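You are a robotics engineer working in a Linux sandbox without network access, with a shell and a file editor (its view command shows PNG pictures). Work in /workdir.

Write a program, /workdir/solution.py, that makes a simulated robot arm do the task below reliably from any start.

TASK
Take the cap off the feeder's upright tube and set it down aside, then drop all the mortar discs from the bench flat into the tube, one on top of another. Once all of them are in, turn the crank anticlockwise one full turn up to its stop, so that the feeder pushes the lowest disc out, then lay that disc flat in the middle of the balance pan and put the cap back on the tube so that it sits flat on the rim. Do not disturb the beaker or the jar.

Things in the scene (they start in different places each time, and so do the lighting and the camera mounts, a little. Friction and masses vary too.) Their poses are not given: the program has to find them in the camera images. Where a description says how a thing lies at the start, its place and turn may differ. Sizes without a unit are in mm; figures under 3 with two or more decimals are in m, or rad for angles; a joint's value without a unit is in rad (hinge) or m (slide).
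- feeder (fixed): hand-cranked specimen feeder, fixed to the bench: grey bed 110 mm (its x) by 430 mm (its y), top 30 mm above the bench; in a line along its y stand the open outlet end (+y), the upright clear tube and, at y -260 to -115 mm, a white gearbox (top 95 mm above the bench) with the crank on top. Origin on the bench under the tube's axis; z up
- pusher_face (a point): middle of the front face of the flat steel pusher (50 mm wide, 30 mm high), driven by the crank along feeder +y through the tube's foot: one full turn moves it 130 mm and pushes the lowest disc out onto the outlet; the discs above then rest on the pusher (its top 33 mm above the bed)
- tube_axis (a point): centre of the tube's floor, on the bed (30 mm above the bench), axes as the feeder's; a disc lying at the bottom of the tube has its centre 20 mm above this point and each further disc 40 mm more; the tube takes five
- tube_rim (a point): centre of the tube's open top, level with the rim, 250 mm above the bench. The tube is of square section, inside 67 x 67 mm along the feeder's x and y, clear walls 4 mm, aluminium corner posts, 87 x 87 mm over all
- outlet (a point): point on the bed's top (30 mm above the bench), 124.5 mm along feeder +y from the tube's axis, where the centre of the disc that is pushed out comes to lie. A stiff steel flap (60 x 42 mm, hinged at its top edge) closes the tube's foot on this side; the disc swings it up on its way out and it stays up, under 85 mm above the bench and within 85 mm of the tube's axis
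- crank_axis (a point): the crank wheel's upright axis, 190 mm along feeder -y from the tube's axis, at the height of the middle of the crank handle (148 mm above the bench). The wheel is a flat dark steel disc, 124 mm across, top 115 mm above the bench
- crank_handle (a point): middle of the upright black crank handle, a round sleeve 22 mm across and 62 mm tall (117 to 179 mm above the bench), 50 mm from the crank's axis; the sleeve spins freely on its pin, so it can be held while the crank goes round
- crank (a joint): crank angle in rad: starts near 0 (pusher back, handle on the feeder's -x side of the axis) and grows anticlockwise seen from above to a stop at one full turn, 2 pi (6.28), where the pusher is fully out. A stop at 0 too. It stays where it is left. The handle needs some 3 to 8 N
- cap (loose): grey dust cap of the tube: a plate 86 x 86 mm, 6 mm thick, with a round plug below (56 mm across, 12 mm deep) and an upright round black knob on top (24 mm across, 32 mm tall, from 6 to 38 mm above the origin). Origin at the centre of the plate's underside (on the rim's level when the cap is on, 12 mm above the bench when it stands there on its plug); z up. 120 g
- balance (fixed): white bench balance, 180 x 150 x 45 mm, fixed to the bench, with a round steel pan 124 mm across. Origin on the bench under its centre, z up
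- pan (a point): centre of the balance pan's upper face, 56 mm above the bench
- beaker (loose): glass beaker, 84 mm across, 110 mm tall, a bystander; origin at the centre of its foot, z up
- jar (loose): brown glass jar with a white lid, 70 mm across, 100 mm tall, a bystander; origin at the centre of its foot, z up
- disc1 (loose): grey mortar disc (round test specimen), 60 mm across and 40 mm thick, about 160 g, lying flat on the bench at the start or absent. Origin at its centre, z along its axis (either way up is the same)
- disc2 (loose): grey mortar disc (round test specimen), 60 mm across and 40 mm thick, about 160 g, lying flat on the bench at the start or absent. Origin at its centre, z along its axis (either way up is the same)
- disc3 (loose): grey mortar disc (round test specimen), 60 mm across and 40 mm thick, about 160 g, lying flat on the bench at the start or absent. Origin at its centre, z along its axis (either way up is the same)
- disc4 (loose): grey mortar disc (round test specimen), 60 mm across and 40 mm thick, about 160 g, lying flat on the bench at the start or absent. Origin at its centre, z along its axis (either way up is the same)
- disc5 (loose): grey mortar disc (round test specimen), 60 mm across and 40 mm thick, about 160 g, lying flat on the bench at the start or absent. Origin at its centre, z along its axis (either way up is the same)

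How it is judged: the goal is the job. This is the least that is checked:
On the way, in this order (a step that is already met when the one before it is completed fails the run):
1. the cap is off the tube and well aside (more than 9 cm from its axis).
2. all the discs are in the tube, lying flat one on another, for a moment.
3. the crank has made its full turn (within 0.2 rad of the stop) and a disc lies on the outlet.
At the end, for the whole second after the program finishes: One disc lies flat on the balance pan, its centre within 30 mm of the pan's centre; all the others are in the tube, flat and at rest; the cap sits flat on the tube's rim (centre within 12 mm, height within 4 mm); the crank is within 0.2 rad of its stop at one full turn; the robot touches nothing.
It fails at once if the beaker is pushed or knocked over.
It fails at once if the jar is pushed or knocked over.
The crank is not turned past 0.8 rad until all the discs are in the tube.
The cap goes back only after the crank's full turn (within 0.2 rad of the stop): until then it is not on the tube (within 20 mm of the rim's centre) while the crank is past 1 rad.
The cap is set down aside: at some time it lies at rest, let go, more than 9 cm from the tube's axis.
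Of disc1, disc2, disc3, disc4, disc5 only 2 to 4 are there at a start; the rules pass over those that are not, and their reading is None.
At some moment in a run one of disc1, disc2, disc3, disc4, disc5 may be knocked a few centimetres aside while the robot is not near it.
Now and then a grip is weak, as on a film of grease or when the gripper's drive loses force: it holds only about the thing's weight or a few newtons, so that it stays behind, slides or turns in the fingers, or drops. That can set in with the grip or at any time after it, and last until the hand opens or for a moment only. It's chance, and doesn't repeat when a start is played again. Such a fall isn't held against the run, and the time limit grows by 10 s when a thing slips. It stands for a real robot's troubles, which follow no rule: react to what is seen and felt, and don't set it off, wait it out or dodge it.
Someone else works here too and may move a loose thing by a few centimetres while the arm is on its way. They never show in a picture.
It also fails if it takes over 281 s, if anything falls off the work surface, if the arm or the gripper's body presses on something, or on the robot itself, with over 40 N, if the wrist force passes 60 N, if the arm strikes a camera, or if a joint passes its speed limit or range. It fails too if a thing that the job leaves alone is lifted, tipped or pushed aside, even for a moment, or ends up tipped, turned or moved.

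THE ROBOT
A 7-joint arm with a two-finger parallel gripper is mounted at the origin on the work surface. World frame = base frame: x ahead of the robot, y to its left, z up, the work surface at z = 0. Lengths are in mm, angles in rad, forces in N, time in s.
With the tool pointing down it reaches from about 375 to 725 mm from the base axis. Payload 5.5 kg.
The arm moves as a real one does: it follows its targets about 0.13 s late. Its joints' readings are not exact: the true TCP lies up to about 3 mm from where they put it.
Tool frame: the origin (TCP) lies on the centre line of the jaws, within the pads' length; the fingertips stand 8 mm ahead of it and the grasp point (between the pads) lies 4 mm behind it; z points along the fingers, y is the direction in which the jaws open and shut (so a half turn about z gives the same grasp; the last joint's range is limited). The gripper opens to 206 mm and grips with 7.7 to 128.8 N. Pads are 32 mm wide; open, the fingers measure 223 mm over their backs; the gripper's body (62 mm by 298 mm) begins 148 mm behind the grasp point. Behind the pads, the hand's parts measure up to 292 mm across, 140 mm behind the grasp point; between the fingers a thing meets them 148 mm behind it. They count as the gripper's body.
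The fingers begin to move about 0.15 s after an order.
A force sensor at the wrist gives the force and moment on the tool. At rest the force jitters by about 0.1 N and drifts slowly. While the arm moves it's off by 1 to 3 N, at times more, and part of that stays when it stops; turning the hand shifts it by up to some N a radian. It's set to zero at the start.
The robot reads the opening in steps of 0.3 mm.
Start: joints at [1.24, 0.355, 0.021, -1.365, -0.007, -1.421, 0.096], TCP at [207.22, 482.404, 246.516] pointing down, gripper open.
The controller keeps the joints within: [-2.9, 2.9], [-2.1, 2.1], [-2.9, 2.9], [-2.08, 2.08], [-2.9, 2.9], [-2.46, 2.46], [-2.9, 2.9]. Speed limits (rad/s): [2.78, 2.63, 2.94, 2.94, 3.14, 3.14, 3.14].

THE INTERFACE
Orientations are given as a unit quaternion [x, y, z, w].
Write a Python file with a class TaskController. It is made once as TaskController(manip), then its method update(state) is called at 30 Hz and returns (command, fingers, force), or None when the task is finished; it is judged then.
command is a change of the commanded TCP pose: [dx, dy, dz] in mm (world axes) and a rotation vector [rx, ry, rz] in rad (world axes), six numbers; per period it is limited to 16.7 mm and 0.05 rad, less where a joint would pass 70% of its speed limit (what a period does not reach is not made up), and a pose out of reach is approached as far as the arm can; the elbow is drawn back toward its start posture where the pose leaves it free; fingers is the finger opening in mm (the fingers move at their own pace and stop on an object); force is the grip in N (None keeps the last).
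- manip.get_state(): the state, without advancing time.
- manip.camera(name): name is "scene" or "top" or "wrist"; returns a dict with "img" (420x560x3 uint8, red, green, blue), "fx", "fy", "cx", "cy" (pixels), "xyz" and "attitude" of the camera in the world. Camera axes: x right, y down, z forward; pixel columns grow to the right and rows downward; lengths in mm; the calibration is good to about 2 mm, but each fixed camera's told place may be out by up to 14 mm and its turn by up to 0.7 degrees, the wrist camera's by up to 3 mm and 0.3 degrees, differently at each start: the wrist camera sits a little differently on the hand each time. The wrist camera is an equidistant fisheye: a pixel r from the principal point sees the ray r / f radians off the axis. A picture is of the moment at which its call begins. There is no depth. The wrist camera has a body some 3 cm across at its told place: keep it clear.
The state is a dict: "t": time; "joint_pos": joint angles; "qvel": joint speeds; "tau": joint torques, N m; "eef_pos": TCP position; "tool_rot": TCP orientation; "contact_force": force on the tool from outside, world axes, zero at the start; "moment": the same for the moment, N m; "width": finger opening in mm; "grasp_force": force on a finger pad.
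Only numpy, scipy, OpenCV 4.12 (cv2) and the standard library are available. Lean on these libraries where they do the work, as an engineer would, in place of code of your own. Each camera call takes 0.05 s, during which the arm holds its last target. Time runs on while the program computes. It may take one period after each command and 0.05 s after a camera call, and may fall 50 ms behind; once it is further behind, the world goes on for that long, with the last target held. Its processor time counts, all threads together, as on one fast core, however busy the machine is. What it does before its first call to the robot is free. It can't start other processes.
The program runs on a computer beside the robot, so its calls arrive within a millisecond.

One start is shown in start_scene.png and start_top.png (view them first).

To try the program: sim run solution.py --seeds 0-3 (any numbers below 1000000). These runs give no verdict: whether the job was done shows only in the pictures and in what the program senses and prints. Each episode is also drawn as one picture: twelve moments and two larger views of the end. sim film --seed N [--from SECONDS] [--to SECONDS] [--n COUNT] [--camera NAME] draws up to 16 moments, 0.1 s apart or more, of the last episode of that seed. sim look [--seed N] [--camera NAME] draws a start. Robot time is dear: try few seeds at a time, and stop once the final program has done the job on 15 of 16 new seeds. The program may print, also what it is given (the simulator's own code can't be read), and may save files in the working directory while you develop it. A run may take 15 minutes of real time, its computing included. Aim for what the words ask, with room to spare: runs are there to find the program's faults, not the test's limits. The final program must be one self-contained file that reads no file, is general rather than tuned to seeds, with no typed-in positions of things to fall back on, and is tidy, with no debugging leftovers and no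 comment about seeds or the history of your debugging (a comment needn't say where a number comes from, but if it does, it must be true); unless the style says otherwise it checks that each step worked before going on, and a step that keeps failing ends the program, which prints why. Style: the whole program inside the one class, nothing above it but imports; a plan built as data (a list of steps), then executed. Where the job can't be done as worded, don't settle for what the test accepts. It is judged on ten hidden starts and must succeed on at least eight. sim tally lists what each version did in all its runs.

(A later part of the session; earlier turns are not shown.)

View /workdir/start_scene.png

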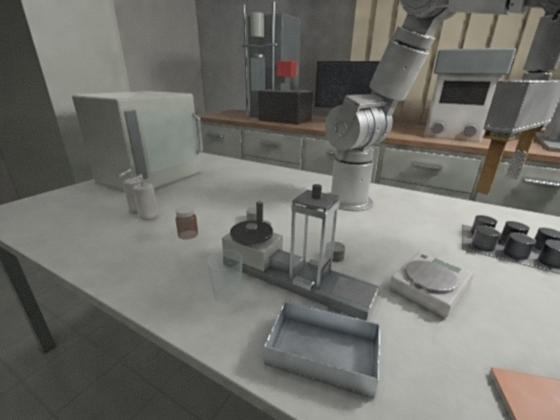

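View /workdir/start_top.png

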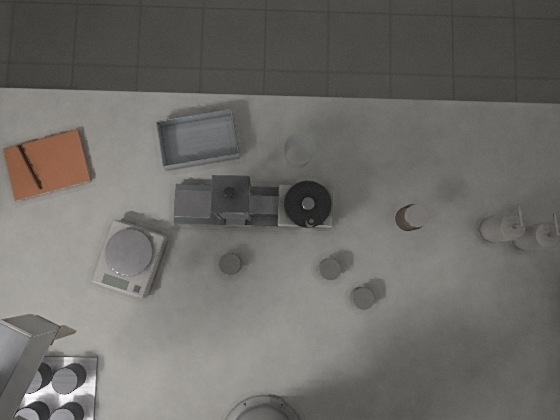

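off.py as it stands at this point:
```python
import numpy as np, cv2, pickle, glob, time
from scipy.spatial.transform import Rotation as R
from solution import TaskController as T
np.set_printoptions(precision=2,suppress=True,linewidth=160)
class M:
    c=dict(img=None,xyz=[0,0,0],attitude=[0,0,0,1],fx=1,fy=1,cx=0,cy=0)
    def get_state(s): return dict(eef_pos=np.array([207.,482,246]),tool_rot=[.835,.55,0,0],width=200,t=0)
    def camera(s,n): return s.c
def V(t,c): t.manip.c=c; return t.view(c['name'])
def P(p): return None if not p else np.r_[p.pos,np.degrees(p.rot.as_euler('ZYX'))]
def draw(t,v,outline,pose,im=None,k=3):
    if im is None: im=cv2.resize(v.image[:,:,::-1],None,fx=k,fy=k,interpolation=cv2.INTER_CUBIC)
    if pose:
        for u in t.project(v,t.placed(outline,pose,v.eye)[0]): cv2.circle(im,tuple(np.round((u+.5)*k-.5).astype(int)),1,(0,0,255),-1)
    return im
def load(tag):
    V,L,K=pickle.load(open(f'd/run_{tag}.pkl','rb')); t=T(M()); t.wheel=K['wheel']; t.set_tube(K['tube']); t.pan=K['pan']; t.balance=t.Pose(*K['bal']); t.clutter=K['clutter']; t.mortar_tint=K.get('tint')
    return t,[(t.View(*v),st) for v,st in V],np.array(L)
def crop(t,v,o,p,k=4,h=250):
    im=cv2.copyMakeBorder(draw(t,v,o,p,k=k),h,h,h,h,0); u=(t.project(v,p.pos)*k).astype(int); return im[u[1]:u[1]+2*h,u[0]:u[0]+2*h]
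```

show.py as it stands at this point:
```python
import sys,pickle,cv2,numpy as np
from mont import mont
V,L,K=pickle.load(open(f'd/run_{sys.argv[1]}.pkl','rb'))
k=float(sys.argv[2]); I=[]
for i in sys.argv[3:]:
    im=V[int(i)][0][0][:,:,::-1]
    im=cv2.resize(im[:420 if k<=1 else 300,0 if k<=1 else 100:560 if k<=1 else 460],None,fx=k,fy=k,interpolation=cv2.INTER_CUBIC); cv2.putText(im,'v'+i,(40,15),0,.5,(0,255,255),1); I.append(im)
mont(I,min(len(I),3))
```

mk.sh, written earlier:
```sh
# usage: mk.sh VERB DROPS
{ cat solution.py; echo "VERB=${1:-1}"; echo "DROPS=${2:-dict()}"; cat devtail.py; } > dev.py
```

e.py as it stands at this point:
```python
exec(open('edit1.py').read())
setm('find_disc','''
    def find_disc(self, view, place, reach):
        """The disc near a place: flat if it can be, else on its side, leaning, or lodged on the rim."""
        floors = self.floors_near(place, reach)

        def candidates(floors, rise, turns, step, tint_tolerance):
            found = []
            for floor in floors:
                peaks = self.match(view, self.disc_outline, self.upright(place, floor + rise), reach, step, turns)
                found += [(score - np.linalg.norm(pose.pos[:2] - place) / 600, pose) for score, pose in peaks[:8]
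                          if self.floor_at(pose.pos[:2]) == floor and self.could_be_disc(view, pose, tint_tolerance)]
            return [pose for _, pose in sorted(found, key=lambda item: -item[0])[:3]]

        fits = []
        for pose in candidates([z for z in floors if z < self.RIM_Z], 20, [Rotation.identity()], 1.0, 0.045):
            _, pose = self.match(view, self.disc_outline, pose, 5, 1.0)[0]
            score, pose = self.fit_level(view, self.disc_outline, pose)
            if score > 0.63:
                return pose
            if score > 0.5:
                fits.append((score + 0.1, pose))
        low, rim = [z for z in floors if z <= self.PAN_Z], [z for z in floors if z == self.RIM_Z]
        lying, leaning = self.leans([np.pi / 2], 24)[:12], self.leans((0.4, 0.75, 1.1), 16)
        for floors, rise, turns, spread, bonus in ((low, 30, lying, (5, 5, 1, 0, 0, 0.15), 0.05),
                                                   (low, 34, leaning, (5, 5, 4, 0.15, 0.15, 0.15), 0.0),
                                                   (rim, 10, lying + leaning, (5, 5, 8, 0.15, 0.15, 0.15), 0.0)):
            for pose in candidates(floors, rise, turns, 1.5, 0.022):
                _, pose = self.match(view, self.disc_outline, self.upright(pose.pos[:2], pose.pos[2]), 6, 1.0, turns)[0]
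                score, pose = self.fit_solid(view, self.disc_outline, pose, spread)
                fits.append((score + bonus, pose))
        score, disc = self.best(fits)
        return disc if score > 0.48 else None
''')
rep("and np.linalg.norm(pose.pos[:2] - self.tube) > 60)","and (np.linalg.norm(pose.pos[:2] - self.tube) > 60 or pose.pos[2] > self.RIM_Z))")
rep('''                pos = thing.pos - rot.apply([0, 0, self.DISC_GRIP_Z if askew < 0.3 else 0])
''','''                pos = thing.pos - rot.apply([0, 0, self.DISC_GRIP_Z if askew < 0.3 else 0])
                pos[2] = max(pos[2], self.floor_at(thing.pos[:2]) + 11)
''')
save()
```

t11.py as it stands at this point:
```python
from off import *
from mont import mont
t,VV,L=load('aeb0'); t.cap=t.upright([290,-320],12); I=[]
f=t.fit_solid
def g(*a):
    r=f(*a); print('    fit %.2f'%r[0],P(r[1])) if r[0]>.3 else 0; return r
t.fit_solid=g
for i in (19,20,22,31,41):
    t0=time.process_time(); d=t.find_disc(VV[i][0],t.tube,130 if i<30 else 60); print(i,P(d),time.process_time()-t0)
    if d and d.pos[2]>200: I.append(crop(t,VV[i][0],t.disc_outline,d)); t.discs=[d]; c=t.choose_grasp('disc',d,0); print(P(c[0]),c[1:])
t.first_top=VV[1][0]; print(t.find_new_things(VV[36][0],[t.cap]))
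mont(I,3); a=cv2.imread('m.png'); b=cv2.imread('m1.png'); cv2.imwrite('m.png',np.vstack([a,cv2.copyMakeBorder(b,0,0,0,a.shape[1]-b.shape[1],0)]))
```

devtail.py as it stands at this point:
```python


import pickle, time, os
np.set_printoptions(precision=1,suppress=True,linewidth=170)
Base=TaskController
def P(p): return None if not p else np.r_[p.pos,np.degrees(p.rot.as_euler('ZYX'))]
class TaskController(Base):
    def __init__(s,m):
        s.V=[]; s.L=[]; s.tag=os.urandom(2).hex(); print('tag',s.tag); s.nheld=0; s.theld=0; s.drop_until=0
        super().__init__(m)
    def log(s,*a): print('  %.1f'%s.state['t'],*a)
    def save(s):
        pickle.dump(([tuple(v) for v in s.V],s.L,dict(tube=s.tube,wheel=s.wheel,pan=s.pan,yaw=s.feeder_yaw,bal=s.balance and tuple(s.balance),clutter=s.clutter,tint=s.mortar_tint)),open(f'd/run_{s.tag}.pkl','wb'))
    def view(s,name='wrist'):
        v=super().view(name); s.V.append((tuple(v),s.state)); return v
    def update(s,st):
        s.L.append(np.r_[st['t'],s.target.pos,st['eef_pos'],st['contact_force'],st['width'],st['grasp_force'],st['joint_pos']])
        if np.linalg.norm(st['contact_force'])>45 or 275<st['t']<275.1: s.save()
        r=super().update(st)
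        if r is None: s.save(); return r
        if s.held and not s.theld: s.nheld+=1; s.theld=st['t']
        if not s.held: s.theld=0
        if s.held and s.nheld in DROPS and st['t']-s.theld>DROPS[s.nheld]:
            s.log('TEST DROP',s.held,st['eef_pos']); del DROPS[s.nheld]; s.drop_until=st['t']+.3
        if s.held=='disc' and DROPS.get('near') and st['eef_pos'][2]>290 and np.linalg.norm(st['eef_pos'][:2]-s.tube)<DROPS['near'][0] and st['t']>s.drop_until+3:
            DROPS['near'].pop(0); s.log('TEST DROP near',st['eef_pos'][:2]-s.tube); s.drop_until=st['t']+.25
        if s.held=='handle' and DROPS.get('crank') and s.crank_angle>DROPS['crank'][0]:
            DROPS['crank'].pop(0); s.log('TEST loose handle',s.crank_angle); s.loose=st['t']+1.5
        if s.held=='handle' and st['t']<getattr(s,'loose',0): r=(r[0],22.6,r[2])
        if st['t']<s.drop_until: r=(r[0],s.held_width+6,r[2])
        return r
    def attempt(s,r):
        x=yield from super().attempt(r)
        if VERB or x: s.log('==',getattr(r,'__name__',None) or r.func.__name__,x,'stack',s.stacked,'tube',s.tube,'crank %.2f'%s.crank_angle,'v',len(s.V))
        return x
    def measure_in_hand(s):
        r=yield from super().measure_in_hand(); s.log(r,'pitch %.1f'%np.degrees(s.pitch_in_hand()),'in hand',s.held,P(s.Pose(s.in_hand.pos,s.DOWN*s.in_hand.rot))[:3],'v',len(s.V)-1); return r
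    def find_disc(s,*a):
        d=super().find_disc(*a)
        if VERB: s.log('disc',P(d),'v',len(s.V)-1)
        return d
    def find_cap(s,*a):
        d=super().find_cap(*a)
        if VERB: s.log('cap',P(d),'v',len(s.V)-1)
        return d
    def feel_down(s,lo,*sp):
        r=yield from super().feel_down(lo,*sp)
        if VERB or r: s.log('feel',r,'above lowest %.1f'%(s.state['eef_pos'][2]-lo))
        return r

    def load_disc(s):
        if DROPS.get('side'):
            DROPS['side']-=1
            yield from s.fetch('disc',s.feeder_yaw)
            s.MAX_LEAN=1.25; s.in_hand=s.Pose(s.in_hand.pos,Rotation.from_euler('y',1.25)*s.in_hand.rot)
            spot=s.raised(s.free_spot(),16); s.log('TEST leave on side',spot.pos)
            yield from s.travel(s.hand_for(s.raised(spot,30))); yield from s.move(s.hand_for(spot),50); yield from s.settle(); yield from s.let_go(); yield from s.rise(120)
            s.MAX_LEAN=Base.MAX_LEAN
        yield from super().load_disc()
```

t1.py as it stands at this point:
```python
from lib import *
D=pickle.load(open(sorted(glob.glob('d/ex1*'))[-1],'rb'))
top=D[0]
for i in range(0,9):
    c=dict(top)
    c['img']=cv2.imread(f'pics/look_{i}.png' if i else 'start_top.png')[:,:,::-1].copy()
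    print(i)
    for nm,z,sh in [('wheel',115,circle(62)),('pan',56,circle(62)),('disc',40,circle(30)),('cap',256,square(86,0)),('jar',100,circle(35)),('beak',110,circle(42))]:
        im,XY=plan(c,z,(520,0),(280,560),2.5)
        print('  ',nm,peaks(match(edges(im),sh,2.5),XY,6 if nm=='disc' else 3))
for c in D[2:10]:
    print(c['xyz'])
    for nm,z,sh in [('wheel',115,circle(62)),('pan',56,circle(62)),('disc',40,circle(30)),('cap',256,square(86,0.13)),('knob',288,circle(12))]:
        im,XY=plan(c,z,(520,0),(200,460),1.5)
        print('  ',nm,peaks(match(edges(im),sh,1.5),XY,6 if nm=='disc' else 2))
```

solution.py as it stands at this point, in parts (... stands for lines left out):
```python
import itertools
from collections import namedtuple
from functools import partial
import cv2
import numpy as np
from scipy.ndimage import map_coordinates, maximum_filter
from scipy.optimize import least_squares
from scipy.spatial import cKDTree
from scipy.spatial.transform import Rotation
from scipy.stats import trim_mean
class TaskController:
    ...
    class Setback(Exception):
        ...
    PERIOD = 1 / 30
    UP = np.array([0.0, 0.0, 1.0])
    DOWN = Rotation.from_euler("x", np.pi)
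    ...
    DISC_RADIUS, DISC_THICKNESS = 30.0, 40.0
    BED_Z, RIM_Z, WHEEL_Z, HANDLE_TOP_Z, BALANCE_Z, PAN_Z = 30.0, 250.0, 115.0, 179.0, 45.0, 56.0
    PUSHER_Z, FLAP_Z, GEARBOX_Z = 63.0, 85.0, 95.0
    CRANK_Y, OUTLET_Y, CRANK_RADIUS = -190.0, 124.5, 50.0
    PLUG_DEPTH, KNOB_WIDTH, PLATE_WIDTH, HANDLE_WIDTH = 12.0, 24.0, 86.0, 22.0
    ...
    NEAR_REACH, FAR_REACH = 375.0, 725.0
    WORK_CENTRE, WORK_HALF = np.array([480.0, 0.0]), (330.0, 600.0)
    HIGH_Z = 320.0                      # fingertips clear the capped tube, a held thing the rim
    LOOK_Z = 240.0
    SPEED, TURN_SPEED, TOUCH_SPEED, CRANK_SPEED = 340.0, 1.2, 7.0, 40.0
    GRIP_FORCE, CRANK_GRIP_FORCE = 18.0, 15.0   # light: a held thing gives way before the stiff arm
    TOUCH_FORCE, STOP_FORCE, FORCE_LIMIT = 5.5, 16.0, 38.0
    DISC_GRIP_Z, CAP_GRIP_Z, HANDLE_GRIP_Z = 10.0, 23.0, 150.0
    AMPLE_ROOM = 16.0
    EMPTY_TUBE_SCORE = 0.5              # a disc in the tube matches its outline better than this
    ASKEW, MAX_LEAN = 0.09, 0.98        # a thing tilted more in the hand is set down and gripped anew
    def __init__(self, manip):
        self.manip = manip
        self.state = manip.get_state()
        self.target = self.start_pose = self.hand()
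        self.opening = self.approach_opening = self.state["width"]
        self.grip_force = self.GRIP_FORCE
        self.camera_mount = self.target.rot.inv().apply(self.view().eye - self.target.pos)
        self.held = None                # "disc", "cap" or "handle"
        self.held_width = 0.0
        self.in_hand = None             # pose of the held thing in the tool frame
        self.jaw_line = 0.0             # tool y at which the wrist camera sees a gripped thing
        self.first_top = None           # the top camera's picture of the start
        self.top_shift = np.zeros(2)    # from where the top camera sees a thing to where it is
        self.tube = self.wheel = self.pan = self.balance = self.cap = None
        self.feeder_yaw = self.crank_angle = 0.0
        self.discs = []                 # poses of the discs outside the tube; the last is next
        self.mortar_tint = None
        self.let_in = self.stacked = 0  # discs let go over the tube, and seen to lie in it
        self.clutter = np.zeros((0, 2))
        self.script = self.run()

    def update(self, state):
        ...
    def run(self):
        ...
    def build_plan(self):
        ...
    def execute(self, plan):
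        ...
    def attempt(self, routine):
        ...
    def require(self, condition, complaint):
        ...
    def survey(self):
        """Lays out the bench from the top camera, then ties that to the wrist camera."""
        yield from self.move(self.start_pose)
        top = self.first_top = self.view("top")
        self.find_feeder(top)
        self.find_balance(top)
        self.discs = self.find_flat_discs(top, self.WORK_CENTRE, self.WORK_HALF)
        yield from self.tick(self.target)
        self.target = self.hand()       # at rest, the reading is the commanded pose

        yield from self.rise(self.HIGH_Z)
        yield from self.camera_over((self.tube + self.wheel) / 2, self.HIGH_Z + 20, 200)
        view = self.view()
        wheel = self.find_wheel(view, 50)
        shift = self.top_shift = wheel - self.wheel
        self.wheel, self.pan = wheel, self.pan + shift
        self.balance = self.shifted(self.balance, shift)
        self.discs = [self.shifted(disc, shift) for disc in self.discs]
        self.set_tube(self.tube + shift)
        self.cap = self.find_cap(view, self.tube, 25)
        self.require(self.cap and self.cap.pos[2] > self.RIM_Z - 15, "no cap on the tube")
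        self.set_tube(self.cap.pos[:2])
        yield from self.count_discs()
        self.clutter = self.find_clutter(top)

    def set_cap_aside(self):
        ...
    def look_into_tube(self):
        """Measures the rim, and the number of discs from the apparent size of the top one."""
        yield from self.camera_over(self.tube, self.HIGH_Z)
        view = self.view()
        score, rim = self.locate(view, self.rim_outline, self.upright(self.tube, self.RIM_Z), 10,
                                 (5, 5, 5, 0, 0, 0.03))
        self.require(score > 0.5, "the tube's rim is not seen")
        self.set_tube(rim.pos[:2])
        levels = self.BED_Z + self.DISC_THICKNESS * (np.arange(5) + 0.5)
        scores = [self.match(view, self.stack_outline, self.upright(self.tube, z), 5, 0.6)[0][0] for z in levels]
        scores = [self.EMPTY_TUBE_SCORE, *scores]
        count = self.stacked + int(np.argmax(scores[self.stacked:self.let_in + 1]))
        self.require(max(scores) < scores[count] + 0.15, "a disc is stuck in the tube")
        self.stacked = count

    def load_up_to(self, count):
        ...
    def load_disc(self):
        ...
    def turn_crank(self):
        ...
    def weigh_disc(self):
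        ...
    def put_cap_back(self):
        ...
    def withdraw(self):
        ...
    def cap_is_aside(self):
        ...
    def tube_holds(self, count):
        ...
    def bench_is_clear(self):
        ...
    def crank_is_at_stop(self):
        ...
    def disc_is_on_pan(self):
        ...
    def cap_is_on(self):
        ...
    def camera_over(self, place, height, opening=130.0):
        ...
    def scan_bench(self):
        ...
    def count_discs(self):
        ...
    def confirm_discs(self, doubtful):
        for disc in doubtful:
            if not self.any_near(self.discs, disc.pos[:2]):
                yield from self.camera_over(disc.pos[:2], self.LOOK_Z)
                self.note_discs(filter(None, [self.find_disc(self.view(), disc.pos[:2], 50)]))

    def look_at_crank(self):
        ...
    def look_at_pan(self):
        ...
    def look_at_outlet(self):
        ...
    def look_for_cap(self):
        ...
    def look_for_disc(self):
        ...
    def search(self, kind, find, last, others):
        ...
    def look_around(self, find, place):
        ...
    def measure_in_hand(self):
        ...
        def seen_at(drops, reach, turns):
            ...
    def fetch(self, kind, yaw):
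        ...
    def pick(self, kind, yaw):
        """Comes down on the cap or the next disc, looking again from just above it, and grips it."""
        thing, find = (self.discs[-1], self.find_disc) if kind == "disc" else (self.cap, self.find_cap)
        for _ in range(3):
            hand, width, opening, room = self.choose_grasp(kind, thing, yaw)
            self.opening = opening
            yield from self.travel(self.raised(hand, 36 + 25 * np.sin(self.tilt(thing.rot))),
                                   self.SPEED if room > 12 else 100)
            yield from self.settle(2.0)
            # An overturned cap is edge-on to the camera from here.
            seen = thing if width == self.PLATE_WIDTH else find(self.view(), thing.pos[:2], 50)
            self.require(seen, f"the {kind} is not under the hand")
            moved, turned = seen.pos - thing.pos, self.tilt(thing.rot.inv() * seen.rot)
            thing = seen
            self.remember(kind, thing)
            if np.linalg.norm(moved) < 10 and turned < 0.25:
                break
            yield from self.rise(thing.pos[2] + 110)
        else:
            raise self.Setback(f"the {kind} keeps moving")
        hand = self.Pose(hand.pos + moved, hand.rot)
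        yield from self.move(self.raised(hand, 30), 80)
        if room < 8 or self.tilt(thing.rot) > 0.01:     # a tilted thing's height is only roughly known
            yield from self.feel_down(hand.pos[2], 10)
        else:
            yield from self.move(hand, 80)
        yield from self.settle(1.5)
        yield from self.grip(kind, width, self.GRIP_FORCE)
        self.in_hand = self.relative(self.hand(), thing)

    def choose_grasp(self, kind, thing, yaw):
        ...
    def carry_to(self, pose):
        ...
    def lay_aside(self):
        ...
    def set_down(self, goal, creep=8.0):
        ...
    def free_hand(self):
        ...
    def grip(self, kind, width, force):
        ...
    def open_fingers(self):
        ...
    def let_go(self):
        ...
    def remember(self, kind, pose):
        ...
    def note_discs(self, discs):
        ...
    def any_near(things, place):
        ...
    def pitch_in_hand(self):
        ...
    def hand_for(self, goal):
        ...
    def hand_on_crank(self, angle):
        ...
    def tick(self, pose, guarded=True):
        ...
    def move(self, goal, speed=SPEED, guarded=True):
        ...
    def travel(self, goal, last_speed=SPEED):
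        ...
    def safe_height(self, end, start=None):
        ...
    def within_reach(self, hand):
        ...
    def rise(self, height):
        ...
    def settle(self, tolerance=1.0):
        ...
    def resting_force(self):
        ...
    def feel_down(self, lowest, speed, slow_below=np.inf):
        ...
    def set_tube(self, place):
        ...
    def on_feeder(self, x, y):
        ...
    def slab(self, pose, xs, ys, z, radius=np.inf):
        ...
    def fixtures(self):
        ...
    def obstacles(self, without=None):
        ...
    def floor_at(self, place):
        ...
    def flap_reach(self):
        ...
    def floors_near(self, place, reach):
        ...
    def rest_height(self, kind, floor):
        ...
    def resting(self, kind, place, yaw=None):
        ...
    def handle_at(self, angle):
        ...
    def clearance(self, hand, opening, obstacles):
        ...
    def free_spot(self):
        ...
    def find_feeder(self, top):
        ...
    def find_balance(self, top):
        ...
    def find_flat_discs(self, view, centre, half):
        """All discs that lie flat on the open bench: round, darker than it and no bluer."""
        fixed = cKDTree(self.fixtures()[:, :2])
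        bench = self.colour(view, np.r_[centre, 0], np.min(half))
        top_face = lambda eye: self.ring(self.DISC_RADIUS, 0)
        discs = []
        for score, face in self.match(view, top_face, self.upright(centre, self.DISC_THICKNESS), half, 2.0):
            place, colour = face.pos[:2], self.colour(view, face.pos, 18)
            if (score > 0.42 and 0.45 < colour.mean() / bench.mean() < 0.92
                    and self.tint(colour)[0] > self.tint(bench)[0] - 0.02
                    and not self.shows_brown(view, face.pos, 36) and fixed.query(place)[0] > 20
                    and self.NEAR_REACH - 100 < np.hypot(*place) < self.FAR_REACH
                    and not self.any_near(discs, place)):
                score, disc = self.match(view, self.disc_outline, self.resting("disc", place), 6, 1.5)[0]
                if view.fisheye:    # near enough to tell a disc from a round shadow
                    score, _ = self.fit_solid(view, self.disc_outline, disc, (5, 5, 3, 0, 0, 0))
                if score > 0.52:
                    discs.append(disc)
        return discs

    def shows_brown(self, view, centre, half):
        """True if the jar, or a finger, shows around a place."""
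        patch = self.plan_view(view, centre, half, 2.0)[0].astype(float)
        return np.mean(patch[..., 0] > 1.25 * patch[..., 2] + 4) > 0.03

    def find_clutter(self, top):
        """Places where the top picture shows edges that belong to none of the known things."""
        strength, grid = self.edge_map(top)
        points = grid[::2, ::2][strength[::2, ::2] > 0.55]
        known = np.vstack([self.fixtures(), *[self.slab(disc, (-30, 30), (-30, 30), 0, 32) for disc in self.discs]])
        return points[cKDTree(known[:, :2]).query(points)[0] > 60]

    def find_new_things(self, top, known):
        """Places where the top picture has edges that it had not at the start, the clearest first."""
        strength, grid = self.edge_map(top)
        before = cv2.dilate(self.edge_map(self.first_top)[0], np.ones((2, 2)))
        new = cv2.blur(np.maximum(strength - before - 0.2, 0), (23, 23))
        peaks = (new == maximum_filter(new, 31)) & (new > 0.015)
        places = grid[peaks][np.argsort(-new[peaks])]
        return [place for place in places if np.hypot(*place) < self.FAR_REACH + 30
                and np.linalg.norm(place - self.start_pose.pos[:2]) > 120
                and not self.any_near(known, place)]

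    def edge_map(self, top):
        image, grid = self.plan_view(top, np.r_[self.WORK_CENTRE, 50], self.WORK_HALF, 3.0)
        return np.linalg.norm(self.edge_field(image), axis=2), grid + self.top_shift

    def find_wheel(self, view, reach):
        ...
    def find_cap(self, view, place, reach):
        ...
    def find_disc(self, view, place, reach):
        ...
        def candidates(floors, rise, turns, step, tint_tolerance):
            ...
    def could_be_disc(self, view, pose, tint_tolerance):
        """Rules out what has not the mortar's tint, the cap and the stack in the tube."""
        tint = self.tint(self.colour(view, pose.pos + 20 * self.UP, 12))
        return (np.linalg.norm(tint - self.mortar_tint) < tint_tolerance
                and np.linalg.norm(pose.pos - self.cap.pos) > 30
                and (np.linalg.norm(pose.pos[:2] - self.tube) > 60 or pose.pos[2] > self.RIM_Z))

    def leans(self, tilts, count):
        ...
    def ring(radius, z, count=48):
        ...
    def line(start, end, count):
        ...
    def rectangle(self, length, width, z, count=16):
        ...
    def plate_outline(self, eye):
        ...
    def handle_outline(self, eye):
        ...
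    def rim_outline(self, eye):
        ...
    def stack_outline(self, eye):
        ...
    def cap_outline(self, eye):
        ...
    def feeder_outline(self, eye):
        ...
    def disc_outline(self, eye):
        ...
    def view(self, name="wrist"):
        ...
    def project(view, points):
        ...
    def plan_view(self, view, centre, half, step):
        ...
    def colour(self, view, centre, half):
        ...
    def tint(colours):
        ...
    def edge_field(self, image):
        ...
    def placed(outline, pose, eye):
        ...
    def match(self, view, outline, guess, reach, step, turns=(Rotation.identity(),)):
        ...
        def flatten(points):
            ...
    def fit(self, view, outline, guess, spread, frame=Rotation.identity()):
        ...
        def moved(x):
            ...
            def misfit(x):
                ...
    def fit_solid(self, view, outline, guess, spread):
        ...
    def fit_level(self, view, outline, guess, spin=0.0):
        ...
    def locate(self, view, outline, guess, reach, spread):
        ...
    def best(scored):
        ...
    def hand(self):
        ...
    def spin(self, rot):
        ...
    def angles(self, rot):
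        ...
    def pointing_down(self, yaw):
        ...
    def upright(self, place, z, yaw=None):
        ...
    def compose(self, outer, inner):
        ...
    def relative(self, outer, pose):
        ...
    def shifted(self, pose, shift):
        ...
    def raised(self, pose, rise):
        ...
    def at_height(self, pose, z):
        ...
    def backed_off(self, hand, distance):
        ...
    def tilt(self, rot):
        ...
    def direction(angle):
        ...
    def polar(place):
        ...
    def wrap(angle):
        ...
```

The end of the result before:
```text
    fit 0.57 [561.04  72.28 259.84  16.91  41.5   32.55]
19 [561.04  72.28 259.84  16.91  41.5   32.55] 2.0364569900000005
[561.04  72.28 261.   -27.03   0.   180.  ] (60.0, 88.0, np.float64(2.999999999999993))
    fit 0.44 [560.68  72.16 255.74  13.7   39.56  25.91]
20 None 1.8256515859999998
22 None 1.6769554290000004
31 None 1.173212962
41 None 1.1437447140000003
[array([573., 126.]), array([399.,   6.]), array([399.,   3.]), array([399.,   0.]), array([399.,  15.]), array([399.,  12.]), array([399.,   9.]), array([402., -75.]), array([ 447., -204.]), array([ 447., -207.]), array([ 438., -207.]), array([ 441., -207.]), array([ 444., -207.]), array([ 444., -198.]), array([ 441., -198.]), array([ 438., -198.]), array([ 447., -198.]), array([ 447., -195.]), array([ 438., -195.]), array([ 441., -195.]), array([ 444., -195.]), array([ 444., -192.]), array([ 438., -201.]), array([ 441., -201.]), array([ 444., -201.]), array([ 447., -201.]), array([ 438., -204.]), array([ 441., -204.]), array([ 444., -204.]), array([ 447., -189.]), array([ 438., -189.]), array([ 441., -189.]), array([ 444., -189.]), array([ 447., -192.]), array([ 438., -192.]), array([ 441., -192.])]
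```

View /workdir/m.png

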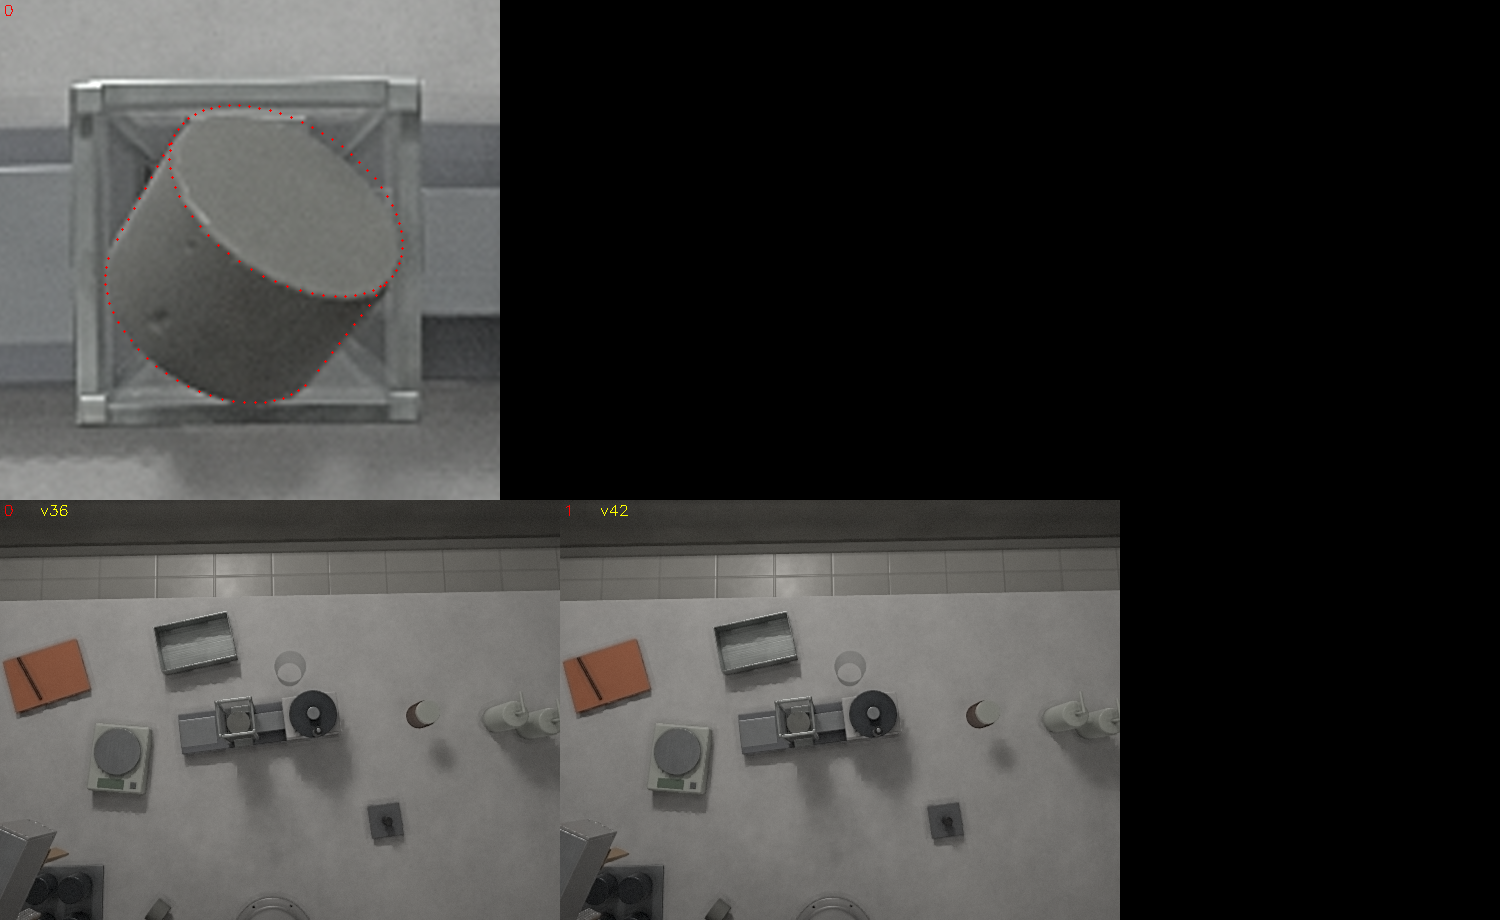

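```bash
cd /workdir; cat > e.py <<'EOF'
exec(open('edit1.py').read())
rep('''                _, pose = self.match(view, self.disc_outline, self.upright(pose.pos[:2], pose.pos[2]), 6, 1.0, turns)[0]
''','''                nudges = [Rotation.from_rotvec(v) for v in itertools.product(*[{-s, 0, s} for s in spread[3:]])]
                _, pose = self.match(view, self.disc_outline, pose, 7, 1.0, nudges)[0]
''')
rep("(5, 5, 8, 0.15, 0.15, 0.15), 0.0)","(5, 5, 8, 0.15, 0.15, 0.15), 0.08)")
rep('''            # An overturned cap is edge-on to the camera from here.
            seen = thing if width == self.PLATE_WIDTH else find(self.view(), thing.pos[:2], 50)
''','''            # From here an overturned cap shows edge-on, and any tilted thing may show badly.
            seen = width != self.PLATE_WIDTH and find(self.view(), thing.pos[:2], 50)
            seen = seen or (self.tilt(thing.rot) > 0.15 and thing)
''')
setm('find_new_things','''
    def find_new_things(self, top, known):
        """Places where the top picture has edges that it had not at the start, the clearest first."""
        strength, grid = self.edge_map(top)
        before = cv2.dilate(self.edge_map(self.first_top)[0], np.ones((2, 2)))
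        new = cv2.GaussianBlur(np.maximum(strength - before - 0.2, 0), (0, 0), 7)
        peaks = (new == maximum_filter(new, 31)) & (new > 0.015)
        return [place for place in grid[peaks][np.argsort(-new[peaks])] if np.hypot(*place) < self.FAR_REACH + 30
                and np.linalg.norm(place - self.start_pose.pos[:2]) > 120 and not self.any_near(known, place)]
''')
save()
EOF
python3 e.py; python3 t11.py;  python3 -c "
from off import *
t,VV,L=load('67c1'); t.first_top=VV[0][0]; print(t.find_new_things(VV[26][0],[t.upright([363,-227],12)]))
t,VV,L=load('2c7b'); t.first_top=VV[0][0]; print(t.find_new_things(VV[7][0],[]))"
sh mk.sh 0 "{'near':[0,45],'crank':[1.0,4.2]}"; sed -i "s/^DROPS=.*/DROPS={'near':[45],'crank':[1.0,4.2]}/; s/and st\['eef_pos'\]\[2\]>290 and/and s.stacked==1 and st['eef_pos'][2]>290 and/" dev.py; sim run dev.py --seeds 1
```

```text
    fit 0.66 [560.61  72.99 255.85  20.35  40.22  37.13]
19 [560.61  72.99 255.85  20.35  40.22  37.13] 1.8968096129999998
[560.61  72.99 261.   -29.19   0.   180.  ] (60.0, 88.0, np.float64(2.999999999999993))
    fit 0.67 [560.29  73.08 257.57   8.55  46.82  29.03]
20 [560.29  73.08 257.57   8.55  46.82  29.03] 1.7587199089999999
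[560.29  73.08 261.   -28.73   0.   180.  ] (60.0, 88.0, np.float64(2.999999999999993))
22 None 1.7236346889999998
31 None 1.0092902130000008
41 None 1.001565681999999
[array([570., 147.]), array([408.,  18.]), array([417., -57.]), array([426.,  99.]), array([ 453., -210.])]
[array([ 510., -102.]), array([507., -30.]), array([576., -33.]), array([573.,  54.]), array([ 504., -204.]), array([591., 255.]), array([ 618., -408.]), array([753., -54.]), array([150.,   0.]), array([471., 426.]), array([561., 384.]), array([ 159., -159.]), array([234.,  96.])]
[array([342., 156.]), array([546., -18.]), array([ 540., -114.]), array([ 525., -207.]), array([ 567., -399.]), array([711., 228.]), array([ 396., -159.]), array([744.,  33.]), array([552., 297.]), array([ 369., -258.]), array([393., 318.]), array([150.,  36.]), array([429., 423.]), array([ 174., -186.]), array([150., -81.])]
seed 1: ran (230.97 s, 22.39 s of it while the program computed)
  peaks (forces smoothed over 0.04 s; joint_speed as a share of its limit): {'wrist_N': 25.26, 'joint_speed': 0.4}; upsets: ['disc4 knocked at 41.4 s']
  printed:
    tag b9c0
      20.6 True pitch 0.4 in hand cap [-0.7 -2.3 22.8] v 7
      23.6 feel True above lowest 13.8
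      45.1 == load_up_to the disc is not found stack 0 tube [560.9  73.3] crank 0.00 v 13
      46.4 == tube_holds the tube holds 0 discs, not 1 stack 0 tube [560.6  73.4] crank 0.00 v 14
    46 s, load disc 1: the disc is not found; the tube holds 0 discs, not 1
      55.1 True pitch -0.4 in hand disc [ 0.1 -2.  10.6] v 16
      69.5 TEST DROP near [-40.6  10.8]
      70.8 == load_up_to the disc slipped out of the hand stack 1 tube [560.9  73.5] crank 0.00 v 21
      72.0 == tube_holds a disc is stuck in the tube stack 1 tube [560.2  73.3] crank 0.00 v 22
    72 s, load disc 2: the disc slipped out of the hand; a disc is stuck in the tube
      94.6 True pitch 47.5 in hand disc [-1.1 -1.9 15. ] v 27
      98.4 feel True above lowest 10.0
      111.5 True pitch -0.2 in hand disc [ 0.8 -2.3  8.4] v 30
      124.1 True pitch -0.9 in hand disc [ 1.3 -2.2  9.8] v 34
      138.6 True pitch -0.5 in hand disc [ 1.2 -2.2  9.1] v 38
      161.9 == load_up_to the disc is not found stack 4 tube [560.9  73.5] crank 0.00 v 47
      164.3 == tube_holds the tube holds 4 discs, not 5 stack 4 tube [560.7  73.4] crank 0.00 v 48
    164 s, load disc 5: the disc is not found; the tube holds 4 discs, not 5
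      178.5 == load_up_to the disc is not found stack 4 tube [560.7  73.4] crank 0.00 v 53
      181.1 == tube_holds the tube holds 4 discs, not 5 stack 4 tube [560.9  73.3] crank 0.00 v 54
    181 s, load disc 5: the disc is not found; the tube holds 4 discs, not 5
      196.0 == load_up_to the disc is not found stack 4 tube [560.9  73.3] crank 0.00 v 59
      198.5 == tube_holds the tube holds 4 discs, not 5 stack 4 tube [560.7  73.5] crank 0.00 v 60
    199 s, load disc 5: the disc is not found; the tube holds 4 discs, not 5
      208.2 == load_up_to no way to grip the disc stack 4 tube [560.7  73.5] crank 0.00 v 63
      209.7 == tube_holds the tube holds 4 discs, not 5 stack 4 tube [560.8  73.5] crank 0.00 v 64
    210 s, load disc 5: no way to grip the disc; the tube holds 4 discs, not 5
      227.1 == load_up_to the disc is not found stack 4 tube [560.8  73.5] crank 0.00 v 70
      229.7 == tube_holds the tube holds 4 discs, not 5 stack 4 tube [560.7  73.4] crank 0.00 v 71
    230 s, load disc 5: the disc is not found; the tube holds 4 discs, not 5
    Giving up: could not load disc 5 (the disc is not found; the tube holds 4 discs, not 5).
seed 1 drawn, picture: /workdir/pics/film_20_1.png
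1 run
```

```bash
cd /workdir; python3 show.py b9c0 1 3 4 10 11 62 63; python3 -c "
from off import *
t,VV,L=load('67c1'); t.first_top=VV[1][0]; print(t.find_new_things(VV[26][0],[t.upright([363,-227],12)]))
t,VV,L=load('2c7b'); t.first_top=VV[1][0]; print(t.find_new_things(VV[7][0],[]))
t,VV,L=load('b9c0'); t.cap=t.upright(t.tube,250); print(t.mortar_tint)
print([(i,round(s['t'],1)) for i,(v,s) in enumerate(VV)][:14])
for i in (1,3): print([d.pos for d in t.find_flat_discs(VV[i][0],t.WORK_CENTRE,t.WORK_HALF)])
for n in ('fit_solid','fit_level'):
  def mk(f,n):
    def g(*a):
      r=f(*a); print('    ',n,'%.2f'%r[0],P(r[1])); return r
    return g
  setattr(t,n,mk(getattr(t,n),n))
for i in (4,62):
  v=VV[i][0]; d=t.find_disc(v,v.eye[:2],50); print(v.eye,P(d),d and t.tint(t.colour(v,d.pos+[0,0,20],12))*100)
"
```

View /workdir/m.png

```text
[array([573.,  48.])]
[array([315., 138.]), array([318., 204.]), array([591.,  33.])]
[0.02 0.02]
[(0, 0.0), (1, 0.1), (2, 5.1), (3, 6.1), (4, 8.9), (5, 12.5), (6, 14.4), (7, 20.6), (8, 25.9), (9, 29.6), (10, 33.1), (11, 40.4), (12, 43.4), (13, 46.0)]
[array([395.5, 210. ,  20. ]), array([ 456.5, -222.5,   20. ]), array([408., -52.,  20.]), array([429.,  85.,  20.])]
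[array([ 576., -388.,   20.]), array([400.5, 187. ,  20. ]), array([ 466.5, -244.5,   20. ]), array([436.5,  66. ,  20. ]), array([416., -73.,  20.])]
     fit_level 0.44 [ 576.7  -411.76   20.      6.16    0.      0.  ]
     fit_level 0.42 [ 577.01 -411.62   20.      6.16    0.      0.  ]
     fit_level 0.11 [ 540.91 -366.13   20.      6.16    0.      0.  ]
     fit_solid 0.21 [ 584.27 -404.78   29.97   10.18    8.84   90.  ]
     fit_solid 0.18 [ 568.54 -409.17   30.02   20.47   23.84   90.  ]
     fit_solid 0.16 [ 567.87 -411.9    30.01   93.1    83.84   90.  ]
     fit_solid 0.44 [ 578.24 -414.04   38.86   15.39  -20.33    5.68]
     fit_solid 0.33 [ 572.96 -399.28   40.52   15.29    2.15   30.  ]
     fit_solid 0.24 [ 600.22 -394.79   38.06  -20.06  -27.19   46.31]
[ 576.3 -387.7  488.3] None None
     fit_level 0.31 [694.2  253.77  20.     6.16   0.     0.  ]
     fit_level 0.33 [695.78 253.91  20.     6.16   0.     0.  ]
     fit_level 0.28 [691.92 260.91  20.     6.16   0.     0.  ]
     fit_solid 0.44 [692.1  253.46  30.05 -78.18  81.16 -90.  ]
     fit_solid 0.41 [696.07 232.75  30.76 -80.12  81.16 -90.  ]
     fit_solid 0.42 [694.63 241.13  30.   -79.33  81.16 -90.  ]
     fit_solid 0.37 [697.84 254.32  38.71  36.55  76.13  29.05]
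     fit_solid 0.19 [698.63 256.69  33.44   8.42  -9.55   7.56]
     fit_solid 0.14 [687.64 254.06  33.36   7.84  29.07   4.85]
[684.82 243.45 528.05] [692.1  253.46  30.05 -78.18  81.16 -90.  ] [0.89 0.93]
```

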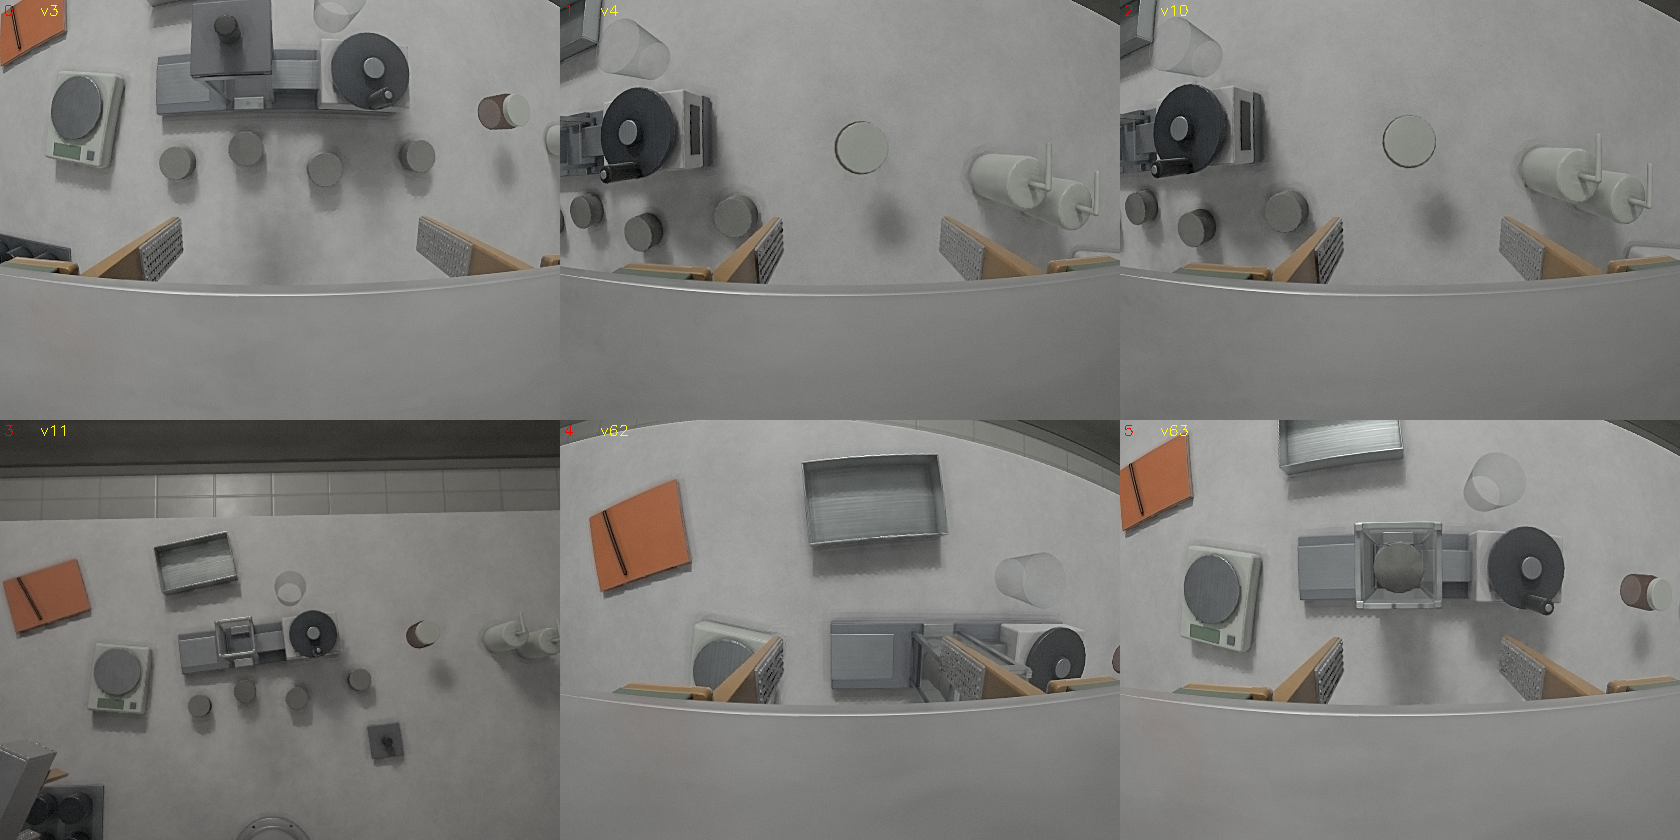

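```bash
cd /workdir; cat > e.py <<'EOF'
exec(open('edit1.py').read())
setm('shows_brown','''
    def find_jar(self, top):
        """The round lid with brown glass under it, as a list of one or none."""
        def brown_share(lid):
            patch, _ = self.plan_view(top, lid.pos - 70 * self.UP, 35, 2.0)
            return np.mean(self.tint(patch)[..., 0] > bench + 0.12)

        bench = self.tint(self.colour(top, np.r_[self.WORK_CENTRE, 0], 300))[0]
        lids = self.match(top, lambda eye: self.ring(35, 0), self.upright(self.WORK_CENTRE, 100), self.WORK_HALF, 2.5)
        return [lid for score, lid in lids if score > 0.4 and 0.08 < brown_share(lid) < 0.7][:1]
''')
rep('''                    and self.tint(colour)[0] > self.tint(bench)[0] - 0.02
                    and not self.shows_brown(view, face.pos, 36) and fixed.query(place)[0] > 20
                    and self.NEAR_REACH - 100 < np.hypot(*place) < self.FAR_REACH
                    and not self.any_near(discs, place)):''','''                    and -0.02 < self.tint(colour)[0] - self.tint(bench)[0] < 0.07
                    and self.NEAR_REACH - 100 < np.hypot(*place) < self.FAR_REACH
                    and fixed.query(place)[0] > 20 and not self.any_near(discs + self.jar, place)):''')
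rep("round, darker than it and no bluer.","round, darker than it and of about its tint.")
rep('''        self.find_balance(top)
''','''        self.find_balance(top)
        self.jar = self.find_jar(top)
''')
rep('''        self.discs = [self.shifted(disc, shift) for disc in self.discs]
''','''        self.discs, self.jar = ([self.shifted(pose, shift) for pose in poses] for poses in (self.discs, self.jar))
''')
rep("        self.mortar_tint = None\n","        self.jar = []\n        self.mortar_tint = None\n")
rep('''                self.note_discs(filter(None, [self.find_disc(self.view(), disc.pos[:2], 50)]))''','''                view = self.view()
                self.note_discs(seen for seen in self.find_flat_discs(view, disc.pos[:2], 120)
                                if self.could_be_disc(view, seen, 0.022))''')
rep("Rules out what has not the mortar's tint, the cap and the stack in the tube.","Rules out what has not the mortar's tint, the jar, the cap and the stack in the tube.")
rep('''                and np.linalg.norm(pose.pos - self.cap.pos) > 30
''','''                and not self.any_near(self.jar, pose.pos[:2]) and np.linalg.norm(pose.pos - self.cap.pos) > 30
''')
rep("return disc if score > 0.48 else None","return disc if score > 0.56 else None")
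setm('find_new_things','''
    def find_new_things(self, top, known):
        """Places where the top picture has edges that it had not at the start, the clearest first."""
        strength, grid = self.edge_map(top)
        new = np.maximum(strength - cv2.dilate(self.edge_map(self.first_top)[0], np.ones((2, 2))) - 0.2, 0)
        for thing in known:
            new[np.linalg.norm(grid - thing.pos[:2], axis=2) < 65] = 0
        new = cv2.GaussianBlur(new, (0, 0), 7)
        peaks = (new == maximum_filter(new, 31)) & (new > 0.015)
        return [place for place in grid[peaks][np.argsort(-new[peaks])]
                if np.hypot(*place) < self.FAR_REACH + 30 and np.linalg.norm(place - self.start_pose.pos[:2]) > 120]
''')
save()
t=open('devtail.py').read()
t=t.replace("tint=s.mortar_tint","tint=s.mortar_tint,jar=[tuple(j) for j in s.jar]")
t+='''
    def survey(s):
        yield from super().survey(); s.log('survey: discs',[d.pos[:2].round().tolist() for d in s.discs],'jar',[j.pos[:2].round().tolist() for j in s.jar])
    def fit_solid(s,v,o,g,sp):
        r=super().fit_solid(v,o,g,sp)
        if VERB==2 and r[0]>.4 and s.tilt(r[1].rot)>.2: s.log('     solid %.2f'%r[0],P(r[1]))
        return r
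'''
open('devtail.py','w').write(t)
EOF
python3 e.py; cat > t12.py <<'E'
from off import *
import os
D1=pickle.load(open(sorted(glob.glob('d/ex1*'))[-1],'rb'))
tops=[]
for i in range(9):
    t=T(M()); c=dict(D1[0]); c['img']=cv2.imread(f'pics/look_{i}.png' if i else 'start_top.png')[:,:,::-1].copy(); tops.append((i,V(t,c),None))
for tag in ('f5c9','a4cc','4f1d','9359','b9c0','aa49','67c1'):
    _,VV,_=load(tag); tops.append((tag,VV[1][0],VV[3][0]))
for n,v,w in tops:
    t=T(M()); t.find_feeder(v); t.find_balance(v); t.jar=t.find_jar(v); d=t.find_flat_discs(v,t.WORK_CENTRE,t.WORK_HALF)
    print(n,[j.pos for j in t.jar],len(d),w and len(t.find_flat_discs(w,t.WORK_CENTRE,t.WORK_HALF)))
t,VV,L=load('67c1'); t.first_top=VV[1][0]; t.top_shift=np.array([-15.,10]);print(t.find_new_things(VV[26][0],[t.upright([363,-227],12)]))
E
python3 t12.py; sh mk.sh 2 "{'side':1,'crank':[1.0,4.2]}"; sim run dev.py --seeds 5 | grep -v '== [a-z_]* None'
```

```text
0 [array([ 555., -345.,  100.])] 3 None
1 [array([ 615. , -362.5,  100. ])] 2 None
2 [array([ 572.5, -390. ,  100. ])] 4 None
3 [array([ 630., -370.,  100.])] 3 None
4 [array([ 625., -420.,  100.])] 3 None
5 [array([ 570., -410.,  100.])] 4 None
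6 [array([692.5, 540. , 100. ])] 2 None
7 [array([ 567.5, -370. ,  100. ])] 3 None
8 [array([ 550. , -427.5,  100. ])] 2 None
f5c9 [array([ 615., -420.,  100.])] 3 3
a4cc [array([ 555. , -397.5,  100. ])] 2 2
4f1d [array([ 655., -370.,  100.])] 3 2
9359 [] 1 2
b9c0 [array([ 562.5, -370. ,  100. ])] 4 4
aa49 [array([ 572.5, -395. ,  100. ])] 4 4
67c1 [array([ 622.5, -430. ,  100. ])] 3 3
[array([ 396., -155.]), array([558.,  58.]), array([ 321., -284.])]
seed 5: ran (190.92 s, 10.78 s of it while the program computed)
  peaks (forces smoothed over 0.04 s; joint_speed as a share of its limit): {'wrist_N': 24.53, 'joint_speed': 0.4}; upsets: ['disc4 knocked at 57.9 s']
  printed:
    tag 8aec
      5.3 cap [600.6  76.9 250.   -4.9   0.    0. ] v 2
      6.4 survey: discs [[426.0, 77.0], [440.0, -160.0]] jar [[692.0, 499.0]]
      7.6 cap [601.5  77.1 250.   -5.1   0.    0. ] v 4
      9.5 cap None v 5
      12.0 == set_cap_aside the cap is not under the hand stack 0 tube [600.6  76.9] crank 0.00 v 6
      12.9 cap [601.5  77.7 250.   -5.4   0.    0. ] v 6
      13.7 == cap_is_aside the cap is not standing aside stack 0 tube [600.6  76.9] crank 0.00 v 7
    14 s, set the cap aside: the cap is not under the hand; the cap is not standing aside
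      14.5 cap [601.6  78.  250.   -5.2   0.    0. ] v 7
      16.5 cap None v 8
      18.9 == set_cap_aside the cap is not under the hand stack 0 tube [600.6  76.9] crank 0.00 v 9
      19.7 cap [601.6  78.4 250.   -5.3   0.    0. ] v 9
      20.6 == cap_is_aside the cap is not standing aside stack 0 tube [600.6  76.9] crank 0.00 v 10
    21 s, set the cap aside: the cap is not under the hand; the cap is not standing aside
      21.3 cap [601.7  78.7 250.   -5.3   0.    0. ] v 10
      23.3 cap [602.2  77.7 250.   -5.2   0.    0. ] v 11
      28.9 True pitch -4.0 in hand cap [ 0.6  0.4 30.5] v 12
      33.2 feel True above lowest 6.0
      35.5 cap [311.9 296.2  12.   -2.6   0.    0. ] v 13
      41.1 disc [ 438.9 -158.7   20.    -3.     0.     0. ] v 15
      43.1 disc [ 441.1 -159.    20.    -3.     0.     0. ] v 16
      44.5 TEST leave on side [ 287.  -320.2   36. ]
      61.0      solid 0.79 [ 280.2 -333.3   29.1  -48.    42.   -90. ]
      61.0 disc [ 280.2 -333.3   29.1  -48.    42.   -90. ] v 17
      64.1      solid 0.76 [ 281.9 -333.7   29.6  -47.3   42.   -90. ]
      64.1 disc [ 281.9 -333.7   29.6  -47.3   42.   -90. ] v 18
      68.5 feel False above lowest 0.5
      76.7 feel True above lowest 13.4
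      82.2 disc [ 271.8 -334.5   20.    -3.     0.     0. ] v 19
      83.8 disc [ 274.  -334.7   20.    -3.     0.     0. ] v 20
      90.7 True pitch 0.2 in hand disc [-0.7  0.6 13.1] v 21
      93.9 feel False above lowest 0.3
      97.1 disc [440.2  46.1  20.   -3.1   0.    0. ] v 23
      99.7 disc [439.2  46.9  20.   -3.1   0.    0. ] v 24
      104.0 True pitch 0.3 in hand disc [ 2.   0.7 11.3] v 25
      109.5 feel False above lowest 0.2
      119.2 TEST loose handle 1.0136136385628274
      122.2 == turn_crank the handle slipped out of the hand stack 2 tube [601.7  78. ] crank 2.37 v 29
      124.6 == crank_is_at_stop the crank is at 1.29 rad stack 2 tube [601.7  78. ] crank 1.29 v 30
    125 s, turn the crank: the handle slipped out of the hand; the crank is at 1.29 rad
      133.4 TEST loose handle 4.217723555624652
      136.4 == turn_crank the handle slipped out of the hand stack 2 tube [601.7  78. ] crank 5.58 v 31
      139.1 == crank_is_at_stop the crank is at 4.42 rad stack 2 tube [601.7  78. ] crank 4.42 v 32
    139 s, turn the crank: the handle slipped out of the hand; the crank is at 4.42 rad
      155.5 disc [609.  202.5  50.   -3.1   0.    0. ] v 35
      155.8 disc [609.  202.5  50.   -3.1   0.    0. ] v 36
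      159.4 disc [608.  205.3  50.   -3.1   0.    0. ] v 37
      163.2 True pitch 0.3 in hand disc [ 0.9  0.8 11.8] v 38
      166.5 feel True above lowest 12.4
      170.5 disc [548.9 370.6  76.   -3.1   0.    0. ] v 39
      172.0 cap [312.  296.2  12.   -2.8   0.    0. ] v 40
      173.8 cap [311.3 296.2  12.   -2.8   0.    0. ] v 41
      178.8 True pitch -1.2 in hand cap [-0.8  0.4 30.2] v 42
      183.6 feel True above lowest 7.1
      185.5 cap [602.6  77.7 250.   -2.5   0.    0. ] v 43
      188.5 disc [549.2 370.7  76.   -3.1   0.    0. ] v 44
    The job is done.
seed 5 drawn, picture: /workdir/pics/film_21_5.png
1 run
```

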